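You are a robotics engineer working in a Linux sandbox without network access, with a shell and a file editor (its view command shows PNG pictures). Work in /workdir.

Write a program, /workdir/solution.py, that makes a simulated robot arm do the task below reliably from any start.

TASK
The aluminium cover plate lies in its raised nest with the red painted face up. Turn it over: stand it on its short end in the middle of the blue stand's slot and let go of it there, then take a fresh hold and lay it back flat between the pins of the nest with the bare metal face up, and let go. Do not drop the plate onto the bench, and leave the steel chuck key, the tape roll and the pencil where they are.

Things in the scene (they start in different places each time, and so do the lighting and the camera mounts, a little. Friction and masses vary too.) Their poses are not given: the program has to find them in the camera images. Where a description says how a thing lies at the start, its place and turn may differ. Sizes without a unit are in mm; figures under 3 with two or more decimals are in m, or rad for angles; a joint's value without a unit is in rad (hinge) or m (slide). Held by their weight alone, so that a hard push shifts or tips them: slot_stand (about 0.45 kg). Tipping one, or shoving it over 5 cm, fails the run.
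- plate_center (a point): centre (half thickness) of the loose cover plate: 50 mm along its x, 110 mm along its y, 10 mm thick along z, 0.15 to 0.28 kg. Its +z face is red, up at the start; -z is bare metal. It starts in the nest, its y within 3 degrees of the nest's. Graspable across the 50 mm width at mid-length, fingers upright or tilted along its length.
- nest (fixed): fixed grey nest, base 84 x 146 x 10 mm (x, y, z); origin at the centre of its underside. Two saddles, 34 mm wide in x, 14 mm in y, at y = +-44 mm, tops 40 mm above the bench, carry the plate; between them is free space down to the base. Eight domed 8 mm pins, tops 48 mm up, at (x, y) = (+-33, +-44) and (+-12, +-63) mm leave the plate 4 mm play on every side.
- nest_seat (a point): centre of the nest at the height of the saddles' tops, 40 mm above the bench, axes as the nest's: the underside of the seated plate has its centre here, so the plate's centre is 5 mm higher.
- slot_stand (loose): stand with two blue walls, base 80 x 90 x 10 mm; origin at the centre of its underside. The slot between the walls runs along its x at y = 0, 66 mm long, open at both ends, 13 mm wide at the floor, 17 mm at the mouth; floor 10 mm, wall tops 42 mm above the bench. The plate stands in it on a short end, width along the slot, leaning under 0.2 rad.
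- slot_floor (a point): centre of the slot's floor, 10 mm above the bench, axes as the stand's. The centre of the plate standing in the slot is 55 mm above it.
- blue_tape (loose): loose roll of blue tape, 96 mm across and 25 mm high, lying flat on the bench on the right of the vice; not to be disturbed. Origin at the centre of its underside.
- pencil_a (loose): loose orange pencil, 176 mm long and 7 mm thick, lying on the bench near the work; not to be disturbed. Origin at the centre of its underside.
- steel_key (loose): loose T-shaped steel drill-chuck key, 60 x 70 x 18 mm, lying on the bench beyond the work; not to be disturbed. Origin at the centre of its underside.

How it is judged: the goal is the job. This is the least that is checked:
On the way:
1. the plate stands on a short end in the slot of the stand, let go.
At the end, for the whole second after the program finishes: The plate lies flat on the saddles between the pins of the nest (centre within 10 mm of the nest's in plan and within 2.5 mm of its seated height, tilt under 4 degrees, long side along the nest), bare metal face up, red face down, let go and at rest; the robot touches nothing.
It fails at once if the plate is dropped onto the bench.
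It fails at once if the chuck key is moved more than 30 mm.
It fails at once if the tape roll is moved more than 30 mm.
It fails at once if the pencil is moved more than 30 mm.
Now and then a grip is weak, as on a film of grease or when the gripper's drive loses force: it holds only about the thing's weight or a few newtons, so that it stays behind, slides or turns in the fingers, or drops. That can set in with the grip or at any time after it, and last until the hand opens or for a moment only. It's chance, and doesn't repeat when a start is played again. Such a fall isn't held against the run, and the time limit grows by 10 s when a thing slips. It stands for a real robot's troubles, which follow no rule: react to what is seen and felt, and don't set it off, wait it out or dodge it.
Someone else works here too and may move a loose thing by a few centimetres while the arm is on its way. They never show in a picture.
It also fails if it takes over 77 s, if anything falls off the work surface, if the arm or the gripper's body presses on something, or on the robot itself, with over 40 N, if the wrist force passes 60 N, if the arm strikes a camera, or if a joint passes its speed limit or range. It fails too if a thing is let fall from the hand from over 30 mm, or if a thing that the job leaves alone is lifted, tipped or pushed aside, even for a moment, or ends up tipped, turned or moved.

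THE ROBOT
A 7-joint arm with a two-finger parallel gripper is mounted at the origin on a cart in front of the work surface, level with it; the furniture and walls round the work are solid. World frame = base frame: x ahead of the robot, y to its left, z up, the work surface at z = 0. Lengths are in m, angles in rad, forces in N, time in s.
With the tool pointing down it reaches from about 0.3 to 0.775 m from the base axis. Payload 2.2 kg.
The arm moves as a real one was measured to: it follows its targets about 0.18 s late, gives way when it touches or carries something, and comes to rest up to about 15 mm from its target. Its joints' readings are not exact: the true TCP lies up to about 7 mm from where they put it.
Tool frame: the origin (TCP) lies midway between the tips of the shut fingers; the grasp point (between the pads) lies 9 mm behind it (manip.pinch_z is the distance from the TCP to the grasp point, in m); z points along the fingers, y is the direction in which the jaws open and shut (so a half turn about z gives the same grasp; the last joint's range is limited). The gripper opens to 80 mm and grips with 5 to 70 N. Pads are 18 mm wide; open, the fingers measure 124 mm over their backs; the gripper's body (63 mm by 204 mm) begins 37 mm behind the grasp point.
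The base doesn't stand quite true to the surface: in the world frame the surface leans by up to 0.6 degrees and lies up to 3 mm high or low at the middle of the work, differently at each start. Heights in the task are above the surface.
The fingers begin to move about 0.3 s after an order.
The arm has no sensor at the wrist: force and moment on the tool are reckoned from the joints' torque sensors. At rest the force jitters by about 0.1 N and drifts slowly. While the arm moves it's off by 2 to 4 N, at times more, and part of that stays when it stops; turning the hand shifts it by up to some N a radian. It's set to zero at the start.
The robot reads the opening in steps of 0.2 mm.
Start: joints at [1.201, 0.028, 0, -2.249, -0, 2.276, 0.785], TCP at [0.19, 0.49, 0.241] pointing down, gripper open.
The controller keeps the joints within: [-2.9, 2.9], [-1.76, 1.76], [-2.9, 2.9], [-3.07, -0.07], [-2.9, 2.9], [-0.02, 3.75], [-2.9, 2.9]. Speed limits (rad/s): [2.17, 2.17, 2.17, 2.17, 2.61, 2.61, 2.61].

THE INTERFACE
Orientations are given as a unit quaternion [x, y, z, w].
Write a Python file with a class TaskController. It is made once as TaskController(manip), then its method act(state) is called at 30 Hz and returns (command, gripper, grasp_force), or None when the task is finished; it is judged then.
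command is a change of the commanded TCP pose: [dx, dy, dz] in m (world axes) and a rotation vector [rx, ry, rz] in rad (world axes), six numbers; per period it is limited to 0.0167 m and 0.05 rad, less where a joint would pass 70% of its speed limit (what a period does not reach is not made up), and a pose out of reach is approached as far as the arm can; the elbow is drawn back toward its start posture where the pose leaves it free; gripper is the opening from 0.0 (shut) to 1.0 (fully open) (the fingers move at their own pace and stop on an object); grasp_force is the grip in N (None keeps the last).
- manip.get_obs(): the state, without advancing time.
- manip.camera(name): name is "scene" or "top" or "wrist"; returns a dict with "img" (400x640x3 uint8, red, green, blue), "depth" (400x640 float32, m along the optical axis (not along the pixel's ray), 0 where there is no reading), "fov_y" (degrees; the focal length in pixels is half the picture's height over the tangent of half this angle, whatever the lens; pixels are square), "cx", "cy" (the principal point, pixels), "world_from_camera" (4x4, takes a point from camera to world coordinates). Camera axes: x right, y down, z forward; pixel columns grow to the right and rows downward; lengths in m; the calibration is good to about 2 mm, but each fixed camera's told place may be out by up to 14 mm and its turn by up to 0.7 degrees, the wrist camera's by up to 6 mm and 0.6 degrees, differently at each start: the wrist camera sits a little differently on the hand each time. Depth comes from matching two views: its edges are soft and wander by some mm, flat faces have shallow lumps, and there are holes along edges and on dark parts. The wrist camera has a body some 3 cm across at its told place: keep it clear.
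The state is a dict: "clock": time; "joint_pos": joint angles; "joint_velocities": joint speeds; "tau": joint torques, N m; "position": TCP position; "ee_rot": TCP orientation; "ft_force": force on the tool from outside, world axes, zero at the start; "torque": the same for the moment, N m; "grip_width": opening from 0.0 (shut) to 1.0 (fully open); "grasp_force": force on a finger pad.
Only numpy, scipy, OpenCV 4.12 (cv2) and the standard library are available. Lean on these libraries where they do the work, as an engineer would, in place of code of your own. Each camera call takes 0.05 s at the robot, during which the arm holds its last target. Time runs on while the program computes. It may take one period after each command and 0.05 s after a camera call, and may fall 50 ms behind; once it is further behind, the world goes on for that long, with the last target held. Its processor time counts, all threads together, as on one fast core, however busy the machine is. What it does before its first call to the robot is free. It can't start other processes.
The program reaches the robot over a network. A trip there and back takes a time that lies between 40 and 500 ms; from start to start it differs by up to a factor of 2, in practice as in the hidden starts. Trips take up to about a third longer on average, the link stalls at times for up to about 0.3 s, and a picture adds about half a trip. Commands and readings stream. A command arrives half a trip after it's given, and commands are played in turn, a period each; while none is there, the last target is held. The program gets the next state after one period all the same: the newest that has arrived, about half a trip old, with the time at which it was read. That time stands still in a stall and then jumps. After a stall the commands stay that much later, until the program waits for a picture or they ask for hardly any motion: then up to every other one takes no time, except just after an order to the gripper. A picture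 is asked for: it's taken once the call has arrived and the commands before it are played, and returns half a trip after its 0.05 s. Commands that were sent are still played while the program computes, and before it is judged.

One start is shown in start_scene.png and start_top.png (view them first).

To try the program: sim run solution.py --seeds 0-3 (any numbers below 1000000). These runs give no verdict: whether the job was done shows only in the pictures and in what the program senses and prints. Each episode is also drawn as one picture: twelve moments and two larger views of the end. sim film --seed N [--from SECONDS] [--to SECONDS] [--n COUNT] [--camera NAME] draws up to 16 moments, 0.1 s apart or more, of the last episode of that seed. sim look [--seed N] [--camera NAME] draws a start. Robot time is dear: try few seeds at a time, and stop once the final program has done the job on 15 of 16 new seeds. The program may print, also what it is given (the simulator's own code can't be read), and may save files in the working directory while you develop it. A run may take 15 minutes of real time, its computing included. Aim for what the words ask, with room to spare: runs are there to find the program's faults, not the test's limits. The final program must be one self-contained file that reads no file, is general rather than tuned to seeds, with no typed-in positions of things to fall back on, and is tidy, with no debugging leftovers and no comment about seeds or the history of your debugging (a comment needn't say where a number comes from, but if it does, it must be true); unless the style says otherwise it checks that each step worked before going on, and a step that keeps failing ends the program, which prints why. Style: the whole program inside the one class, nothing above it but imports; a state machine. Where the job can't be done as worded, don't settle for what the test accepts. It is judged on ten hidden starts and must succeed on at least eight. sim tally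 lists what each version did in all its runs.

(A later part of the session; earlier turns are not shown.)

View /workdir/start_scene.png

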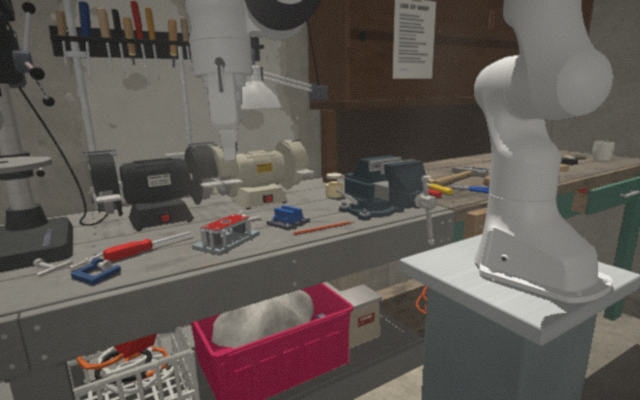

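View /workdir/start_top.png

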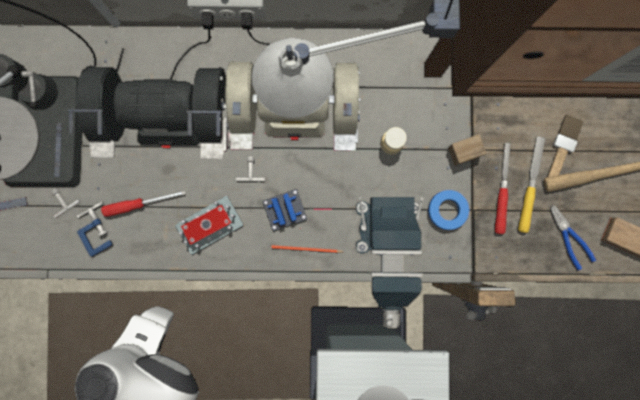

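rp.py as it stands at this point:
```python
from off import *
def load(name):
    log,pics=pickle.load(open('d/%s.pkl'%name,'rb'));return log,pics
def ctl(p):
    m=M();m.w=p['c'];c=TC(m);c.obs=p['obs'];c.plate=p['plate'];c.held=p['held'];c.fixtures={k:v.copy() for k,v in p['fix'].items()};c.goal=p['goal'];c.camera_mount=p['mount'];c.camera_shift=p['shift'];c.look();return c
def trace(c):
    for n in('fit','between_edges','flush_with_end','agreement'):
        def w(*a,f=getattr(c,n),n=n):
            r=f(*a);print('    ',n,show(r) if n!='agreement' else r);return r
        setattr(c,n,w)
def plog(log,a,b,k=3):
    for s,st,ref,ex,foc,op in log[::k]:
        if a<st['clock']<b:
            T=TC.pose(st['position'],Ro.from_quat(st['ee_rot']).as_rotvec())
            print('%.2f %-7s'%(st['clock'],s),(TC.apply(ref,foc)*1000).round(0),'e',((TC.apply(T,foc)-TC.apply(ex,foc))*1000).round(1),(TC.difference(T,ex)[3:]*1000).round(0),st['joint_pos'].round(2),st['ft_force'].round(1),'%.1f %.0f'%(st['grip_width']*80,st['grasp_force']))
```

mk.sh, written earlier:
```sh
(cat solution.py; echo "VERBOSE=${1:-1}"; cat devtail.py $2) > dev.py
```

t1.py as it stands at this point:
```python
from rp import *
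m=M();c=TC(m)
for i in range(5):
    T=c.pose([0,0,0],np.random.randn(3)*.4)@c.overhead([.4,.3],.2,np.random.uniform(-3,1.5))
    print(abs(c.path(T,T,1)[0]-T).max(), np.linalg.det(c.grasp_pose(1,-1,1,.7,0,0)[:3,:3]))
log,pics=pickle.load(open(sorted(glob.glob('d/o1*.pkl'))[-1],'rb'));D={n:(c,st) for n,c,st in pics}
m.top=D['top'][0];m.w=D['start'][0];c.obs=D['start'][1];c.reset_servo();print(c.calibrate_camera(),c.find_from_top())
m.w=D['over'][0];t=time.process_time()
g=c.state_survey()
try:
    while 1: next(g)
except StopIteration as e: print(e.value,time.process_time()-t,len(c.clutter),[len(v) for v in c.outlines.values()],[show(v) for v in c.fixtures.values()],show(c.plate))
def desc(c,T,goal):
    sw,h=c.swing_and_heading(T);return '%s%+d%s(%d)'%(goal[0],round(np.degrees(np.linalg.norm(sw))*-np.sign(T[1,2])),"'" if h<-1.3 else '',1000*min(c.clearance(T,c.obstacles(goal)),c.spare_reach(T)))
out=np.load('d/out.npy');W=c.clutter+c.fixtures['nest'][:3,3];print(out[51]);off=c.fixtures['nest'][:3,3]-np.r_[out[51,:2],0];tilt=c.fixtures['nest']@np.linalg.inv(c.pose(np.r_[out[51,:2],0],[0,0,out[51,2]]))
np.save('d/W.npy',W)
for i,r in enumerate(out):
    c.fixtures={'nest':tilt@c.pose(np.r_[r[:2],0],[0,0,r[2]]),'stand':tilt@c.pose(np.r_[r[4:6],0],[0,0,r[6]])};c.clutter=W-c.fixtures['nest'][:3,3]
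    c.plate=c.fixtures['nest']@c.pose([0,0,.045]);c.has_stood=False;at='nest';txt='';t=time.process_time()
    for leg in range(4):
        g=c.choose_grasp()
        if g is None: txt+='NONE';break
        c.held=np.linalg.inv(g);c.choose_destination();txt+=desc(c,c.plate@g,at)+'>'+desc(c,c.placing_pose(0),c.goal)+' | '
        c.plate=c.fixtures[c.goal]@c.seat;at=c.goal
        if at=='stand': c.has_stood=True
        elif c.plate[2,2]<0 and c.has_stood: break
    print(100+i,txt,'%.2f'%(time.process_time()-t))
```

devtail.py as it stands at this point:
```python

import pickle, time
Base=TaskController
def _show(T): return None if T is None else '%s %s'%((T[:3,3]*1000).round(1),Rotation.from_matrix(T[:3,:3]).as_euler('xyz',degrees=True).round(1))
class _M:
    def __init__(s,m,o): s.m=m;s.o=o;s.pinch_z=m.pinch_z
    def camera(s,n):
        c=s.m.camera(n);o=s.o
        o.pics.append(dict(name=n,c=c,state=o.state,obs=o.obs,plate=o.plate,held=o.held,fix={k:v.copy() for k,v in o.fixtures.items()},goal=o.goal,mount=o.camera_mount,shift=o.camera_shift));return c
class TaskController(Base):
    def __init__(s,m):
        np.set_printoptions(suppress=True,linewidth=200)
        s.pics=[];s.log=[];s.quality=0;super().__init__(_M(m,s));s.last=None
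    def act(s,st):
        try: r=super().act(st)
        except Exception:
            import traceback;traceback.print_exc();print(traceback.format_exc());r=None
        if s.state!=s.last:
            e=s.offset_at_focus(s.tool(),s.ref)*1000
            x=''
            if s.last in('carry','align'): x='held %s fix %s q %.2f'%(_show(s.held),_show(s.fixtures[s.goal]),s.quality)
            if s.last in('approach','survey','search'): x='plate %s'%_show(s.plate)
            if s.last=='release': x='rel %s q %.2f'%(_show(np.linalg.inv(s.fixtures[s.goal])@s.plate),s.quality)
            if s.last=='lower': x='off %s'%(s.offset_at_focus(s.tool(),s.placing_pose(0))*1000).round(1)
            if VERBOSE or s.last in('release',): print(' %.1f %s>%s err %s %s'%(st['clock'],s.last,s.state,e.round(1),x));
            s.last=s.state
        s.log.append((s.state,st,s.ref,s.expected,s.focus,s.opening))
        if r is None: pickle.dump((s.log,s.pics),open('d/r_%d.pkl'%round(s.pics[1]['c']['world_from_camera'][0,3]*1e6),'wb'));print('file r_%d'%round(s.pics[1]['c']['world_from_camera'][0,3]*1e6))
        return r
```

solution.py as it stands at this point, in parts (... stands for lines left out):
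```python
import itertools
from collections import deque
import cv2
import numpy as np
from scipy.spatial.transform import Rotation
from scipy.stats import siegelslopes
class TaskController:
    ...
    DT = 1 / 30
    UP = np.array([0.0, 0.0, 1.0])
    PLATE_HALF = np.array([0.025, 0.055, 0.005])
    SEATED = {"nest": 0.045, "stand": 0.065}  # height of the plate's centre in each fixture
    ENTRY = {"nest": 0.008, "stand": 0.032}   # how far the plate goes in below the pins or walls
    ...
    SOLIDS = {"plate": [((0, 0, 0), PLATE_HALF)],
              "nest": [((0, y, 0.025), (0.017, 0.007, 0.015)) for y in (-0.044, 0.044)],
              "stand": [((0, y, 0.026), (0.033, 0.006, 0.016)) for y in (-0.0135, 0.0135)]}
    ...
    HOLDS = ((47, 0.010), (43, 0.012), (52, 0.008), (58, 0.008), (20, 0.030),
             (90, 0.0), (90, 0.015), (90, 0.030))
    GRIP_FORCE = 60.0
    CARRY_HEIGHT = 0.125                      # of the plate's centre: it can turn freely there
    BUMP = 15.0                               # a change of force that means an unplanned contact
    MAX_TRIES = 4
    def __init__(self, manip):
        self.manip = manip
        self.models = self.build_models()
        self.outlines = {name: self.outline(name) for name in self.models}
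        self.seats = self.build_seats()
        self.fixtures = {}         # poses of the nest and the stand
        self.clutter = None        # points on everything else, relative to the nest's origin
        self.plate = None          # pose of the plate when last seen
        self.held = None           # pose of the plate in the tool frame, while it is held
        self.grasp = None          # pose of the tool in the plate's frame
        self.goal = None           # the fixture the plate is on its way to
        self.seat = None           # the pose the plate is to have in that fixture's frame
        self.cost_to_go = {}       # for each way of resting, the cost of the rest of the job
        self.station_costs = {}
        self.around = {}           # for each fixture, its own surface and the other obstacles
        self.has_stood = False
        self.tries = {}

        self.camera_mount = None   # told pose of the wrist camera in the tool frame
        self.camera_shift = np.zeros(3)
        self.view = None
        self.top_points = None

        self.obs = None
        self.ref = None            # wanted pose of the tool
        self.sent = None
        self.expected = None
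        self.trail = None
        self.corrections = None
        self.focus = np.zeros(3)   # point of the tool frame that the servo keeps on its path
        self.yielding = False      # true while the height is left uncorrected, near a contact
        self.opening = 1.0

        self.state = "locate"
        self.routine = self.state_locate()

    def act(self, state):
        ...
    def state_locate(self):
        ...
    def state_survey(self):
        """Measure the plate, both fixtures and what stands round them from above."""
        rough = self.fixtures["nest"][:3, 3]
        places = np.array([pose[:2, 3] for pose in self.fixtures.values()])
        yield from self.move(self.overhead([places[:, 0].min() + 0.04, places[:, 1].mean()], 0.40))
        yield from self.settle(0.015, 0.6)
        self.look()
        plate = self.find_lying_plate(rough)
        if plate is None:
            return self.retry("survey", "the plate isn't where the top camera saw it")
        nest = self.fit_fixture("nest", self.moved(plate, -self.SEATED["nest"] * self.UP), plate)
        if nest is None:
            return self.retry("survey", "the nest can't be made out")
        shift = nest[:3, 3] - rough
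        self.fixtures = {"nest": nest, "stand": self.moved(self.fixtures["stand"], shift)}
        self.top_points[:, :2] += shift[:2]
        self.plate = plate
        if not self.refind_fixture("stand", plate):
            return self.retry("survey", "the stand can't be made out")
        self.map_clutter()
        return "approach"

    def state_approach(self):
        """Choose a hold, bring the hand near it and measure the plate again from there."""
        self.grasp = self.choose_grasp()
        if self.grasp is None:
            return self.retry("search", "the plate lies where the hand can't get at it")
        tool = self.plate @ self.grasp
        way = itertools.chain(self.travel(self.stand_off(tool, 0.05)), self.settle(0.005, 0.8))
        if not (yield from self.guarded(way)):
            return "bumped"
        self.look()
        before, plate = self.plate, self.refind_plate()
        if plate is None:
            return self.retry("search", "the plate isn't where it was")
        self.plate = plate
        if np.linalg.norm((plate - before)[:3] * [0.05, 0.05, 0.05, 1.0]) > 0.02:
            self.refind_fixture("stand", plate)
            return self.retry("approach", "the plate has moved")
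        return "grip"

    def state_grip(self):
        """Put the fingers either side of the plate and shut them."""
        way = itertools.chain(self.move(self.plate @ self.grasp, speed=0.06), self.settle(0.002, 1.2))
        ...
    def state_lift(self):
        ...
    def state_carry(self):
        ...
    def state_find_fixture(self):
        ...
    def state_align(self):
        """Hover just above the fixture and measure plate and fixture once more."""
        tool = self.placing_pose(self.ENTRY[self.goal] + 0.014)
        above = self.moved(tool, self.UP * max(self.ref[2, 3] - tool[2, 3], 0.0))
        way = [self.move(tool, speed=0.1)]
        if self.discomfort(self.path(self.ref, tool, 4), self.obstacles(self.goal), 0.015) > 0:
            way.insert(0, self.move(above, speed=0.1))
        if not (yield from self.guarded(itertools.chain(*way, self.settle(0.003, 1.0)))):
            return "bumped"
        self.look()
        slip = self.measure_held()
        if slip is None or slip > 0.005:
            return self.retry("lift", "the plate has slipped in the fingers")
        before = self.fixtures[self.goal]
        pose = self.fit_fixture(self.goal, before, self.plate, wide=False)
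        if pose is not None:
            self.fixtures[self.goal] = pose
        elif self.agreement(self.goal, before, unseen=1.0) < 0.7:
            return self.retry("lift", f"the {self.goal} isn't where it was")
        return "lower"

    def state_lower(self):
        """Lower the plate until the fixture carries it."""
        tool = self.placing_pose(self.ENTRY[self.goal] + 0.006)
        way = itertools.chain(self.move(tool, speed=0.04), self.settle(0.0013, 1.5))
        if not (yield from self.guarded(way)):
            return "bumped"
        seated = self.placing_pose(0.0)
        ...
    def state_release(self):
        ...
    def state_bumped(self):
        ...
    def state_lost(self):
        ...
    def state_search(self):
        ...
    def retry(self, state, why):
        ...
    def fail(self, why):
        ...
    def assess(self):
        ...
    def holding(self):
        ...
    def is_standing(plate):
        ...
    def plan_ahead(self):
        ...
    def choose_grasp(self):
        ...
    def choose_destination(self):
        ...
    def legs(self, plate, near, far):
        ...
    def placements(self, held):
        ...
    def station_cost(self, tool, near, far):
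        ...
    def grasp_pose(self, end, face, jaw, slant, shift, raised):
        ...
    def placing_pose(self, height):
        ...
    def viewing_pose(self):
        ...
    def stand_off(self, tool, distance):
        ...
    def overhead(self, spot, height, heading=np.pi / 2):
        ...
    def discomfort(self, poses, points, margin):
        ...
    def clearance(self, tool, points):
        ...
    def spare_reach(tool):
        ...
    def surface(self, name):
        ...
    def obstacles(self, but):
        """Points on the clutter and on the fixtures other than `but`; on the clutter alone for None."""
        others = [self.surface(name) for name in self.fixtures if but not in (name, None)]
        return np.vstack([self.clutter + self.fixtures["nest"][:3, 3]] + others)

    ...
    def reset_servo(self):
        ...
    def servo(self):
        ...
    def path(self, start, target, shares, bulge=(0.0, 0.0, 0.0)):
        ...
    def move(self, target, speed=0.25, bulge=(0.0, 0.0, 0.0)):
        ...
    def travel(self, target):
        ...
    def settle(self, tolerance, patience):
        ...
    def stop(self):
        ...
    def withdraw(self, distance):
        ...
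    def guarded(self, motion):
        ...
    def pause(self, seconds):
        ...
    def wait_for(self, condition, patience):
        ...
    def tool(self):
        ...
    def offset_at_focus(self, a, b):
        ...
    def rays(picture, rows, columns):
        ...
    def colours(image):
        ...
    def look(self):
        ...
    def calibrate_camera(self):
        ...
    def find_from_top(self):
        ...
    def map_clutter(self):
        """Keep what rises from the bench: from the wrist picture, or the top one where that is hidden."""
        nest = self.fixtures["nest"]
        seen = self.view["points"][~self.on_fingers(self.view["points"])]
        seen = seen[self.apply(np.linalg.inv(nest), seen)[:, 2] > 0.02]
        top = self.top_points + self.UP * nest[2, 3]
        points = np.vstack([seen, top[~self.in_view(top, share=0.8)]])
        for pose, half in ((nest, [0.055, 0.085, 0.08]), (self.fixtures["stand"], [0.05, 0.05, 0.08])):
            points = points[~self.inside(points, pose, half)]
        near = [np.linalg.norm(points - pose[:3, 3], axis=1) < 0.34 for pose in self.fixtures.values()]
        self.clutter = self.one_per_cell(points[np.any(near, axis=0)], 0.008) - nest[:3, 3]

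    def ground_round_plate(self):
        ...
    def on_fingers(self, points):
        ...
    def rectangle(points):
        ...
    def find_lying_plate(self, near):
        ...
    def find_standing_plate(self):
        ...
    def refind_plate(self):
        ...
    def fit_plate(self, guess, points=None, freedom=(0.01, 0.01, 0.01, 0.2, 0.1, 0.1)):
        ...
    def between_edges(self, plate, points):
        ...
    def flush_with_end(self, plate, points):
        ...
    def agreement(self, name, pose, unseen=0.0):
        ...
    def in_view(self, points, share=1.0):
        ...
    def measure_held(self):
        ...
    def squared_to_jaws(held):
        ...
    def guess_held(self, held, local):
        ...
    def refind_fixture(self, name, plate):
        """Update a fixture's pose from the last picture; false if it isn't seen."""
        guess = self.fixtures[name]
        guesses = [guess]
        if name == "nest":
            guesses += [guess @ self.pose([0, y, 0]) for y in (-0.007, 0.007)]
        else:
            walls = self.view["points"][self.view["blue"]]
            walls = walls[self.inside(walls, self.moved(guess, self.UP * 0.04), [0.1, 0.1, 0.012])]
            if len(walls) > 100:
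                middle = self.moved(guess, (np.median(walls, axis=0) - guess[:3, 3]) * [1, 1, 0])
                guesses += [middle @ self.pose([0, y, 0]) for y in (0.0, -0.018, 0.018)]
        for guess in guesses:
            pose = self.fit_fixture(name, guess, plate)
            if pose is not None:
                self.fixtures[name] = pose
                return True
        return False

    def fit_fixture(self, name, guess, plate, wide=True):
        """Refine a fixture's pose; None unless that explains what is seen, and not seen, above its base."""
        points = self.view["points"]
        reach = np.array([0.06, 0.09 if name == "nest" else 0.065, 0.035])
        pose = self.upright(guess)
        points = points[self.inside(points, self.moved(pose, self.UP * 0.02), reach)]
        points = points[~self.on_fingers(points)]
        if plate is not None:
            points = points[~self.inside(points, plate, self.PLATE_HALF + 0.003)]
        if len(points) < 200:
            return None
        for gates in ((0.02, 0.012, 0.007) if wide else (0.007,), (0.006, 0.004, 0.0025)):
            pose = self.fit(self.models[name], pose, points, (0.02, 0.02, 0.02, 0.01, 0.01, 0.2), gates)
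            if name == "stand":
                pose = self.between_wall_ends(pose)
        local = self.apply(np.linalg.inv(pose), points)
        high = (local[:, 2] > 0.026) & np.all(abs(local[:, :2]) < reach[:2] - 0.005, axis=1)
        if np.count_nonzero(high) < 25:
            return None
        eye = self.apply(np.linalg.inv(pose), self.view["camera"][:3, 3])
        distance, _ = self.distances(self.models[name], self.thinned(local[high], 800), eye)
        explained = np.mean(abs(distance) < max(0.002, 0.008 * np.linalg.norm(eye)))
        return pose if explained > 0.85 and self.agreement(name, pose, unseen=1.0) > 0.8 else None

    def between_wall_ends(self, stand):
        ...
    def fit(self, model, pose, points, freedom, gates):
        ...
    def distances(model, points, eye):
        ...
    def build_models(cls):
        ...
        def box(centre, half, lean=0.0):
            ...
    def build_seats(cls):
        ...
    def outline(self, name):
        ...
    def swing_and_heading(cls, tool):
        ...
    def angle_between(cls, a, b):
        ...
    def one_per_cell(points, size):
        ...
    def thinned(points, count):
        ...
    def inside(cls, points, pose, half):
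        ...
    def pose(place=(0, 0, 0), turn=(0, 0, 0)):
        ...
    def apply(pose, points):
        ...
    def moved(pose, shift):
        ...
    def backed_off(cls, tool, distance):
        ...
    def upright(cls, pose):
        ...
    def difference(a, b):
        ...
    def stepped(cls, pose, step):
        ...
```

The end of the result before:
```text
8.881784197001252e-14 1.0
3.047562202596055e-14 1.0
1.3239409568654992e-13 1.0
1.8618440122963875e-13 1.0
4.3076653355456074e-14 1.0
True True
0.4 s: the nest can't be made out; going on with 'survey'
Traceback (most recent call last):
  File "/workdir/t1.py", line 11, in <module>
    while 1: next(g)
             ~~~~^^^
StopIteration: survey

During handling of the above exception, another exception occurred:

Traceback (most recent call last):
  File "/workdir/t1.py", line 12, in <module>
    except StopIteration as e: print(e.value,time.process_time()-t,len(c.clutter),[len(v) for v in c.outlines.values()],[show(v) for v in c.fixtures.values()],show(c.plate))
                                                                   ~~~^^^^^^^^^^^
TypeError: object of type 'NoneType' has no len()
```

```bash
cd /workdir; sed -i 's/        return pose if explained > 0.85/        self.quality=explained; self.dbg=(len(distance),np.percentile(abs(distance),[50,70,85,95]),self.agreement(name,pose,1.0),np.linalg.norm(eye),pose)\n&/' solution.py; cat > t2.py <<'E'
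from rp import *
m=M();c=TC(m)
log,pics=pickle.load(open(sorted(glob.glob('d/o1*.pkl'))[-1],'rb'));D={n:(c,st) for n,c,st in pics}
m.top=D['top'][0];m.w=D['start'][0];c.obs=D['start'][1];c.reset_servo();print(c.calibrate_camera(),c.find_from_top())
m.w=D['over'][0];c.look();p=c.find_lying_plate(np.zeros(3));print(show(p))
c.fit_fixture('nest',c.moved(p,[0,0,-.045]),p);print(c.dbg[:4],show(c.dbg[4]))
print(c.refind_fixture('stand',p),c.dbg[:4],show(c.dbg[4]))
E
python3 t2.py
```

```text
True True
[527.8 383.2  45.7] rot [-1.5 -1.1 23.4]
(177, array([0.0015, 0.0026, 0.0055, 0.0076]), 1.0, np.float64(0.43688967625787634)) [525.7 389.4   0.5] rot [-1.6 -1.3 23.9]
True (609, array([0.0008, 0.0012, 0.0021, 0.0061]), np.float64(0.979381443298969), np.float64(0.43087426677332175)) [460.4 210.8   1.1] rot [-1.6 -1.1 28.7]
```

```bash
cd /workdir; cat > ed.py <<'E'
s=open('/workdir/solution.py').read()
def rep(a,b):
    global s
    assert s.count(a)==1,(s.count(a),a)
    s=s.replace(a,b)
def between(a,b,new):
    global s
    i=s.index(a);j=s.index(b,i);s=s[:i]+new+s[j:]
def save(): open('/workdir/solution.py','w').write(s)
E
python3 - <<'E'
from ed import *
between("        self.quality=explained","        return pose if explained","")
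between('        nest = self.fit_fixture("nest", self.moved(plate','        shift = nest','        nest = plate @ self.pose(-self.SEATED["nest"] * self.UP)\n')
rep('''            return self.retry("approach", "the plate has moved")
''','''            return self.retry("approach", "the plate has moved")
        self.shift_scene((plate - before)[:3, 3])
        nest = self.fit_fixture("nest", self.fixtures["nest"], plate)
        if nest is not None:
            self.fixtures["nest"] = nest
''')
rep("0.008) - nest[:3, 3]","0.008)")
rep('self.clutter + self.fixtures["nest"][:3, 3]','self.clutter')
rep("self.clutter = None        # points on everything else, relative to the nest's origin","self.clutter = np.zeros((0, 3))  # points on everything else")
rep('''            if pose is not None:
                self.fixtures[name] = pose
                return True
        return False
''','''            if pose is not None:
                shift = (pose - self.fixtures[name])[:3, 3]
                if name == "nest" or np.linalg.norm(shift) < 0.013:
                    self.shift_scene(shift)
                self.fixtures[name] = pose
                return True
        return False

    def shift_scene(self, shift):
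        """The arm misreads its place differently in each posture, which seems to shift all things alike."""
        self.clutter = self.clutter + shift
        self.fixtures = {name: self.moved(pose, shift) for name, pose in self.fixtures.items()}
''')
rep('''        if not self.refind_fixture("stand", plate):
            return self.retry("survey", "the stand can't be made out")
''','''        if not self.refind_fixture("stand", plate):
            return self.retry("survey", "the stand can't be made out")
        self.fixtures["nest"] = nest
''')
save()
E
sed -i "s/W=c.clutter+c.fixtures\['nest'\]\[:3,3\]/W=c.clutter/; s/;c.clutter=W-c.fixtures\['nest'\]\[:3,3\]//" t1.py; OMP_NUM_THREADS=1 python3 t1.py | tail -n +6
```

```text
True True
approach 0.13953329599999997 4492 [1204, 928, 258] ['[529.  382.5   0.7] rot [-1.5 -1.1 23.4]', '[460.5 210.7   1.2] rot [-1.6 -1.2 28.9]'] [527.8 383.2  45.7] rot [-1.5 -1.1 23.4]
[0.5234 0.3966 0.4149 0.6246 0.4573 0.2212 0.5021 0.4517]
100 n-31(13)>s+60(74) | s-56(22)>n+33(18) |  0.11
101 n-46(-5)>s+44(12) | s-42(0)>n+48(21) |  0.10
102 n-42(65)>s+48(56) | s-42(24)>n+48(29) |  0.10
103 n-45(44)>s+44(20) | s-46(50)>n+45(87) |  0.10
104 n-46(7)>s+44(59) | s-42'(39)>n-46(7) |  0.11
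105 n-42(41)>s+48(70) | s-57(20)>n+33(18) |  0.11
106 n-46(35)>s+44(25) | s-46(49)>n+44(71) |  0.12
107 n-42(27)>s+49(84) | s-45(40)>n+44(28) |  0.11
108 n-42(33)>s+49(75) | s-45(24)>n+44(20) |  0.11
109 n-46(7)>s+44(25) | s-46(41)>n+44(37) |  0.11
110 n-42(59)>s+48(23) | s-46(23)>n+44(77) |  0.11
111 n-42(58)>s+49(67) | s-45(23)>n+44(36) |  0.11
112 n-42(53)>s+48(51) | s-46(61)>n+44(34) |  0.10
113 n-42(49)>s+48(38) | s-46(53)>n+44(20) |  0.09
114 n-42(14)>s+48(17) | s-42(5)>n+48(44) |  0.11
115 n+45(26)>s-46(52) | s+48(36)>s-46'(51) | s-46(52)>n+45(26) |  0.15
116 n-41(68)>s+48(56) | s-42(5)>n+49(31) |  0.12
117 n-42(20)>s+48(64) | s-46'(31)>n-42(20) |  0.09
118 n+48(17)>s-41(52) | s+49(27)>s-45'(28) | s-41(52)>n+48(17) |  0.15
119 n-42(52)>s+48(38) | s-46(63)>n+44(25) |  0.10
120 n-37(24)>s+53(79) | s-46(49)>n+44(19) |  0.10
121 n-42(38)>s+48(59) | s-46(58)>n+44(34) |  0.10
122 n-42(31)>s+48(40) | s-46(29)>n+44(27) |  0.10
123 n-42(51)>s+48(28) | s-46(58)>n+44(36) |  0.11
124 n+45(54)>s-46(56) | s+48(39)>s-46'(49) | s-46(56)>n+45(54) |  0.17
125 n-42(26)>s+49(90) | s-45(42)>n-42'(26) |  0.11
126 n-41(18)>s+49(66) | s-45(39)>n-41'(18) |  0.11
127 n-41(51)>s+49(71) | s-45(34)>n+45(57) |  0.11
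128 n-42(27)>s+49(22) | s-45(65)>n+44(38) |  0.10
129 n-41(21)>s+48(48) | s-46(23)>n+45(70) |  0.11
130 n+44(31)>s-46(56) | s+48(28)>s-46'(41) | s-46(56)>n+44(31) |  0.18
131 n-42(33)>s+48(81) | s-46'(29)>n-42(33) |  0.11
132 n-45(28)>s+45(22) | s-45(39)>n+45(72) |  0.11
133 n-31(18)>s+60(40) | s-18'(11)>s+22(33) | s+60(40)>n-31(18) |  0.17
134 n+44(43)>s-46(46) | s+48(60)>s-46'(21) | s-46(46)>n+44(43) |  0.17
135 n-41(45)>s+48(69) | s-51(40)>n+40(21) |  0.11
136 n-42(63)>s+48(48) | s-51(18)>n+39(26) |  0.11
137 n-42(69)>s+48(62) | s-46(63)>n+44(63) |  0.12
138 n-41(35)>s+48(61) | s-46(37)>n+45(21) |  0.11
139 n-37(22)>s+53(31) | s-46(48)>n+44(23) |  0.12
140 n-46(0)>s+44(48) | s-42'(62)>n-46(0) |  0.12
141 n-42(63)>s+48(8) | s-46(19)>n+44(60) |  0.12
142 n-41(37)>s+48(15) | s-46(49)>n+45(25) |  0.12
143 n-46(46)>s+44(26) | s-46(21)>n+44(43) |  0.10
144 n-42(28)>s+48(31) | s-46(39)>n+44(41) |  0.10
145 n-42(42)>s+48(88) | s-46(34)>n+44(28) |  0.13
146 n-42(2)>s+48(65) | s-46'(29)>n-42(2) |  0.09
147 n-46(47)>s-42'(10) | s+21(20)>s-19'(23) | s-42(10)>n+48(71) |  0.16
148 n-42(26)>s+48(30) | s-46(20)>n+44(76) |  0.10
149 n-42(49)>s+49(69) | s-45(32)>n+45(33) |  0.10
150 n-42(65)>s+48(24) | s-46(54)>n+44(44) |  0.10
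151 n+48(20)>s-41(48) | s+49(38)>s-45'(31) | s-41(48)>n+48(20) |  0.16
152 n-46(28)>s+44(25) | s-42(27)>n+48(53) |  0.12
153 n-42(44)>s+48(61) | s-46(58)>n+45(32) |  0.10
154 n-42(56)>s+49(71) | s-45(27)>n+44(27) |  0.10
155 n-42(51)>s+49(57) | s-45(43)>n+44(66) |  0.09
156 n-42(28)>s+48(57) | s-46(34)>n+44(31) |  0.09
157 n-42(45)>s+48(59) | s-46(61)>n+44(36) |  0.10
158 n+48(34)>s-41(-10) | s+22(15)>s-18'(8) | s-41(-10)>n+48(34) |  0.15
159 n-46(15)>s+45(18) | s-45(29)>n+44(36) |  0.10
```

```bash
cd /workdir; python3 - <<'E'
s=open('devtail.py').read()
s=s.replace(" q %.2f'%(_show(s.held),_show(s.fixtures[s.goal]),s.quality)","'%(_show(s.held),_show(s.fixtures[s.goal]))").replace(" q %.2f'%(_show(np.linalg.inv(s.fixtures[s.goal])@s.plate),s.quality)","'%_show(np.linalg.inv(s.fixtures[s.goal])@s.plate)")
s=s.replace("            if s.last=='lower': x=","            if s.state in('lift','release'): x=s.desc()\n            if s.last=='lower' and s.goal and s.last_held is not None: x+=' off %s'%(s.offset_at_focus(s.tool(),s.fixtures[s.goal]@s.seat@np.linalg.inv(s.last_held))*1000).round(1)\n            if 0: x=")
s=s.replace("        s.log.append(","        s.last_held=s.held\n        s.log.append(").replace("s.last=None","s.last=None;s.last_held=None")
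s=s.replace("    def act(s,st):","""    def desc(s):
        T=s.ref;sw,h=s.swing_and_heading(T);return '[%+d%s clr %d]'%(round(np.degrees(np.linalg.norm(sw))*-np.sign(T[1,2])),"'" if h<-1.3 else '',1000*min(s.clearance(T,s.clutter),s.spare_reach(T)))
    def act(s,st):""")
s=s.replace("s.last in('release',)","s.last in('release','lower','grip')").replace("mount=o.camera_mount,","mount=o.camera_mount,clutter=o.clutter,")
s=s.replace("        if r is None: pickle","        if len(s.log)%150==0 and VERBOSE==2: pickle.dump((s.log,s.pics),open('d/last.pkl','wb'))\n        if r is None: pickle")
open('devtail.py','w').write(s)
E
sh mk.sh; for s in 140 151 147 101; do sim run dev.py --seeds $s; done
```

```text
seed 140: stopped at 77.00 s: out of time (77.0 s, 0.59 s of it while the program computed)
  peaks (forces smoothed over 0.04 s; joint_speed as a share of its limit): {'wrist_N': 4.76, 'joint_speed': 0.6}; upsets: ['slot_stand was moved 17 mm at 10.0 s']
  printed:
     0.0 None>survey err [-0.  0. -0.] 
    2.9 s: the stand can't be made out; going on with 'survey'
    3.8 s: the stand can't be made out; going on with 'survey'
    4.5 s: the stand can't be made out; going on with 'survey'
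     5.4 survey>approach err [-1.4  1.4 -0.5] plate [571.7 311.9  48.6] [-0.5 -0.9  9.7]
     8.8 approach>grip err [-2.9  6.1  9. ] plate [559.7 313.3  43.1] [-1.1 -0.1 10.2]
     11.7 grip>lift err [1.9 0.2 0.5] [-46 clr 0]
     13.0 lift>carry err [ 12.7   4.6 -14.6] 
     16.0 carry>align err [ 2.4 -3.2 -2.4] held [11.1 -0.   2.5] [133.   0.  90.] fix [429.9 509.8   2. ] [-0.3 -1.2 11.7]
     17.4 align>lower err [1.7 1.5 1. ] held [10.5 -0.   1.8] [133.   0.  90.] fix [429.6 509.6   2. ] [-0.3 -1.4 11.8]
     21.3 lower>release err [-1.  -1.6 -0.9] [+43 clr 33] off [-1.1 -1.6  1.4]
    23.5 s: the plate stands in the slot
     23.5 release>approach err [ 0.2  1.7 -0.5] rel [ 2.2 -1.  64.9] [-89.6  -0.1   0.5]
     28.7 approach>grip err [-5.6 -1.5  5.9] plate [427.6 505.   63. ] [-91.2  -0.8  11.8]
     31.6 grip>lift err [1.5 1.  0.9] [-42' clr 67]
     32.7 lift>carry err [ 11.7   9.6 -15. ] 
    36.9 s: the plate has slipped in the fingers; going on with 'lift'
     36.9 carry>lift err [ 3.1  1.9 -1.8] [+31 clr 55]
     37.5 lift>carry err [7.1 1.5 1.6] 
     38.1 carry>align err [4.1 1.7 1.2] held [ 6.6 -0.  -0.7] [-47.1  -0.   90. ] fix [429.7 511.1   1.8] [-0.1 -1.2 11.7]
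     39.6 align>lower err [0.4 2.1 1.3] held [ 6.6  0.  -0.7] [-47.1  -0.   90. ] fix [429.2 510.6   2. ] [-0.3 -1.3 11.4]
     44.0 lower>release err [1.  0.8 0.2] [+43 clr 30] off [0.9 0.8 1.6]
    46.1 s: the plate stands in the slot
     46.1 release>approach err [-0.4  1.4  0.2] rel [ 1.8  0.3 65.3] [90.5 -0.1  0.3]
     48.6 approach>grip err [-0.7 -2.5  3.3] plate [429.6 511.3  67.3] [89.8 -1.5 11.5]
     52.6 grip>lift err [ 1.2 -0.7 -0.1] [+43 clr 30]
     53.6 lift>carry err [-0.4  6.2 -4.7] 
     54.7 carry>align err [ 2.7 -2.1  0. ] held [ 8.2 -0.  -1.9] [-47.   0.  90.] fix [429.4 512.3   2.1] [-0.  -1.3 11.3]
     56.5 align>lower err [-1.8  0.1  1. ] held [ 8.2  0.  -2. ] [-47.   0.  90.] fix [428.9 511.9   2.1] [-0.4 -1.3 11.2]
     60.1 lower>release err [1.5 0.5 0.1] [+43 clr 29] off [1.4 0.5 2.4]
    62.3 s: the plate stands in the slot
     62.3 release>approach err [-0.4  1.8  1.8] rel [ 3.1  0.7 65.4] [90.   0.2  0.3]
     64.9 approach>grip err [-2.  -3.2  2. ] plate [430.5 512.6  67.5] [89.6 -0.9 11.9]
     69.3 grip>lift err [ 0.2  0.7 -1.1] [+43 clr 27]
     70.4 lift>carry err [ 2.2  3.5 -9.3] 
     73.9 carry>align err [-8.7  1.4  3.7] held [ 6.  -0.  -1.7] [-46.6  -0.   90. ] fix [558.6 316.1  -1.5] [-1.   0.  12.4]
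     76.3 align>lower err [ 0.3  2.  -0.8] held [ 6.1  0.  -1.6] [-46.5  -0.   90. ] fix [560.1 316.8  -1.2] [-0.9 -0.4 13. ]
seed 140 drawn, picture: /workdir/pics/film_14_140.png
1 run
seed 151: ran (22.16 s, 0.28 s of it while the program computed)
  peaks (forces smoothed over 0.04 s; joint_speed as a share of its limit): {'wrist_N': 6.29, 'joint_speed': 0.58}
  printed:
    Traceback (most recent call last):
      File "/workdir/dev.py", line 1124, in act
        try: r=super().act(st)
               ~~~~~~~~~~~^^^^
      File "/workdir/dev.py", line 82, in act
        next(self.routine)
        ~~~~^^^^^^^^^^^^^^
      File "/workdir/dev.py", line 164, in state_lift
        if self.measure_held() is None:
           ~~~~~~~~~~~~~~~~~^^
      File "/workdir/dev.py", line 861, in measure_held
        plate = self.fit_plate(tool @ square, points[between], freedom)
      File "/workdir/dev.py", line 781, in fit_plate
        plate = self.fit(self.models["plate"], plate, points, freedom, gates)
      File "/workdir/dev.py", line 968, in fit
        distance, normal = self.distances(model, local, self.apply(inverse, self.view["camera"][:3, 3]))
                           ~~~~~~~~~~~~~~^^^^^^^^^^^^^^^^^^^^^^^^^^^^^^^^^^^^^^^^^^^^^^^^^^^^^^^^^^^^^^^
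      File "/workdir/dev.py", line 992, in distances
        nearest = abs(distance).argmin(axis=0), np.arange(len(points))
                  ~~~~~~~~~~~~~~~~~~~~^^^^^^^^
    ValueError: attempt to get argmin of an empty sequence
     0.0 None>survey err [-0.1  0.  -0. ] 
     2.9 survey>approach err [-4.7 -3.5 -0.3] plate [530.7 381.4  45.6] [-1.2 -1.5 23.5]
     5.7 approach>grip err [3.2 2.2 0.6] plate [521.3 392.7  46.3] [-1.  -1.5 24.7]
     9.5 grip>lift err [ 0.6 -0.1 -1.4] [+48 clr 17]
     10.4 lift>lost err [  2.    2.2 -58.1] 
    10.8 s: the plate has slipped out of the fingers; going on with 'search'
     10.8 lost>search err [ 2.7  4.6 -8.9] 
    12.8 s: the plate needs another hold; going on with 'approach'
     12.8 search>approach err [ 3.5 -7.9  1.5] plate [526.7 391.   45.6] [-1.3 -1.1 23.6]
     15.5 approach>grip err [-0.6 -0.9  1.5] plate [524.4 397.6  46.5] [-1.1 -1.5 25.7]
     19.3 grip>lift err [-1.6 -0.9 -0.1] [+48 clr 22]
    Traceback (most recent call last):
      File "/workdir/dev.py", line 1124, in act
        try: r=super().act(st)
               ~~~~~~~~~~~^^^^
      File "/workdir/dev.py", line 82, in act
        next(self.routine)
        ~~~~^^^^^^^^^^^^^^
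      File "/workdir/dev.py", line 164, in state_lift
        if self.measure_held() is None:
           ~~~~~~~~~~~~~~~~~^^
      File "/workdir/dev.py", line 861, in measure_held
        plate = self.fit_plate(tool @ square, points[between], freedom)
      File "/workdir/dev.py", line 781, in fit_plate
        plate = self.fit(self.models["plate"], plate, points, freedom, gates)
      File "/workdir/dev.py", line 968, in fit
        distance, normal = self.distances(model, local, self.apply(inverse, self.view["camera"][:3, 3]))
                           ~~~~~~~~~~~~~~^^^^^^^^^^^^^^^^^^^^^^^^^^^^^^^^^^^^^^^^^^^^^^^^^^^^^^^^^^^^^^^
      File "/workdir/dev.py", line 992, in distances
        nearest = abs(distance).argmin(axis=0), np.arange(len(points))
                  ~~~~~~~~~~~~~~~~~~~~^^^^^^^^
    ValueError: attempt to get argmin of an empty sequence
    
    file r_377197
seed 151 drawn, picture: /workdir/pics/film_15_151.png
1 run
seed 147: ran (63.98 s, 0.44 s of it while the program computed)
  peaks (forces smoothed over 0.04 s; joint_speed as a share of its limit): {'wrist_N': 4.58, 'joint_speed': 0.58}; upsets: ['slot_stand was moved 27 mm at 4.9 s']
  printed:
     0.0 None>survey err [-0.  0. -0.] 
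     3.0 survey>approach err [-5.7 -4.   0.3] plate [456.  398.   46.1] [-1.4 -1.6 17.9]
     6.0 approach>grip err [-2.8 -2.1  1.6] plate [444.1 399.9  44.9] [-1.2 -0.7 18.7]
     8.9 grip>lift err [1.9 1.1 0.9] [-42 clr 43]
     10.0 lift>carry err [  9.5   5.2 -55.4] 
     13.6 carry>align err [-7.2  3.4 -1.1] held [ 8.4 -0.  -1. ] [136.8   0.   90. ] fix [539.8 259.2   3.3] [-1.1 -0.9 24.3]
     15.7 align>lower err [-0.4  0.7  2.5] held [ 8.5  0.  -1. ] [136.8   0.   90. ] fix [539.2 259.5   3.2] [-0.8 -0.9 24.5]
     19.6 lower>release err [ 1.4 -0.2  0.2] [+48 clr 9] off [ 1.4 -0.2  0.9]
    21.9 s: the plate stands in the slot
     21.9 release>approach err [ 1.8  1.6 -1.7] rel [ 2.6 -1.4 64.1] [-90.2  -0.1   0.5]
     25.9 approach>grip err [-3.4  5.2  5.3] plate [539.8 252.5  65.8] [-92.4  -0.6  24.4]
     29.3 grip>lift err [1.  0.1 1. ] [-41 clr 13]
     30.4 lift>carry err [  8.9   2.6 -37. ] 
     32.2 carry>align err [-7.7 -3.3 -1.5] held [-7.3 -0.   1.9] [47. -0. 90.] fix [535.8 251.7  -1.2] [-1.4 -0.4 24.7]
     34.2 align>lower err [-1.2 -1.8  0.4] held [-7.4 -0.   1.8] [46.8 -0.  90. ] fix [535.8 252.3   0.1] [-1.  -0.4 24.1]
     38.6 lower>release err [1.6 1.2 1. ] [-42 clr 15] off [1.6 1.2 0.8]
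    41.4 s: the plate stands in the slot
     41.4 release>approach err [7.1 2.6 0.6] rel [ 0.8  1.6 65.2] [-91.  -0.  -0.]
     44.4 approach>grip err [-5.6  0.4  5.9] plate [538.2 254.8  65.5] [-92.6  -0.5  23.7]
     48.9 grip>lift err [ 2.1  0.9 -0.3] [-40 clr 17]
     50.0 lift>carry err [  9.6   2.5 -22.4] 
     53.1 carry>align err [-2.3 -5.9 -5. ] held [-5.9 -0.   0.9] [47.6  0.  90. ] fix [450.3 406.8   3.8] [-0.3 -1.2 20.6]
     55.7 align>lower err [ 1.1  1.5 -3.2] held [-5.8 -0.   0.9] [47.6  0.  90. ] fix [449.  406.6   3.7] [-0.4 -1.1 20.6]
     59.8 lower>release err [-2.3 -3.2 -0.2] [+48 clr 81] off [-2.3 -3.2  0.3]
    62.1 s: the plate lies in the nest, bare face up
     62.1 release>done err [1.  1.2 1.5] rel [-0.8 -1.4 45. ] [-179.8   -0.1   -0.1]
    file r_392391
seed 147 drawn, picture: /workdir/pics/film_16_147.png
1 run
seed 101: ran (44.35 s, 0.63 s of it while the program computed)
  peaks (forces smoothed over 0.04 s; joint_speed as a share of its limit): {'wrist_N': 29.65, 'joint_speed': 0.59}
  printed:
     0.0 None>survey err [-0.1  0.  -0. ] 
     3.0 survey>approach err [-3.7 -4.1 -1.4] plate [515.  381.1  44.7] [-1.4 -1.4 21.3]
     5.9 approach>grip err [-1.9  0.1  1.5] plate [500.3 387.1  41.2] [-1.7 -1.1 21.3]
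     9.1 grip>lift err [1.6 0.2 0.5] [-45 clr -6]
     10.4 lift>carry err [ 10.4   7.1 -34.5] 
     13.7 carry>align err [-7.3  3.1 -1.2] held [10.7 -0.   1.5] [133.  -0.  90.] fix [581.9 202.6   2.9] [-0.4 -1.1 15.9]
     16.0 align>lower err [-1.5  0.5  1.7] held [10.4  0.   1.2] [133.  -0.  90.] fix [581.5 201.    2.3] [-1.1 -1.2 16. ]
     19.5 lower>release err [ 1.1 -0.  -0.8] [+44 clr 11] off [ 1.  -0.   1.5]
    21.6 s: the plate stands in the slot
     21.6 release>approach err [1.9 0.9 1.1] rel [ 2.2 -0.3 64.4] [-90.   -0.1   0.3]
     25.3 approach>grip err [-2.5  2.9  5.6] plate [581.1 195.9  63.4] [-92.1  -0.7  15.3]
     27.0 grip>bumped err [-1.7 -1.  17.6] 
    28.0 s: the hand has met something; going on with 'search'
     28.0 bumped>search err [  8.    0.  -11.3] 
    30.4 s: the plate stands in the slot
     30.4 search>approach err [-19.2  -1.3  -2.6] plate [585.2 198.   67.3] [-91.   -1.5  15.7]
     32.0 approach>bumped err [-15.9   5.6  59.4] plate [585.2 198.   67.3] [-91.   -1.5  15.7]
    33.4 s: the hand has met something; going on with 'search'
     33.4 bumped>search err [ 5.9  7.7 -2.6] 
    35.5 s: the plate stands in the slot
     35.5 search>approach err [-23.3  -1.7  -2.5] plate [584.  197.5  67.4] [-91.4  -1.2  16.2]
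     36.7 approach>bumped err [23.1 19.  35.1] plate [584.  197.5  67.4] [-91.4  -1.2  16.2]
    38.0 s: the hand has met something; going on with 'search'
     38.0 bumped>search err [-16.    0.6  -9.2] 
    40.6 s: the plate stands in the slot
     40.6 search>approach err [-23.   -1.9  -8.7] plate [584.9 197.8  67.6] [-91.3  -2.1  16.6]
     41.7 approach>bumped err [40.7 13.4 -3.8] plate [584.9 197.8  67.6] [-91.3  -2.1  16.6]
    42.8 s: giving up: the hand has met something, 4 times over
     42.8 bumped>failed err [-23.4 -13.3  -0.8] 
    file r_374749
seed 101 drawn, picture: /workdir/pics/film_17_101.png
1 run
```

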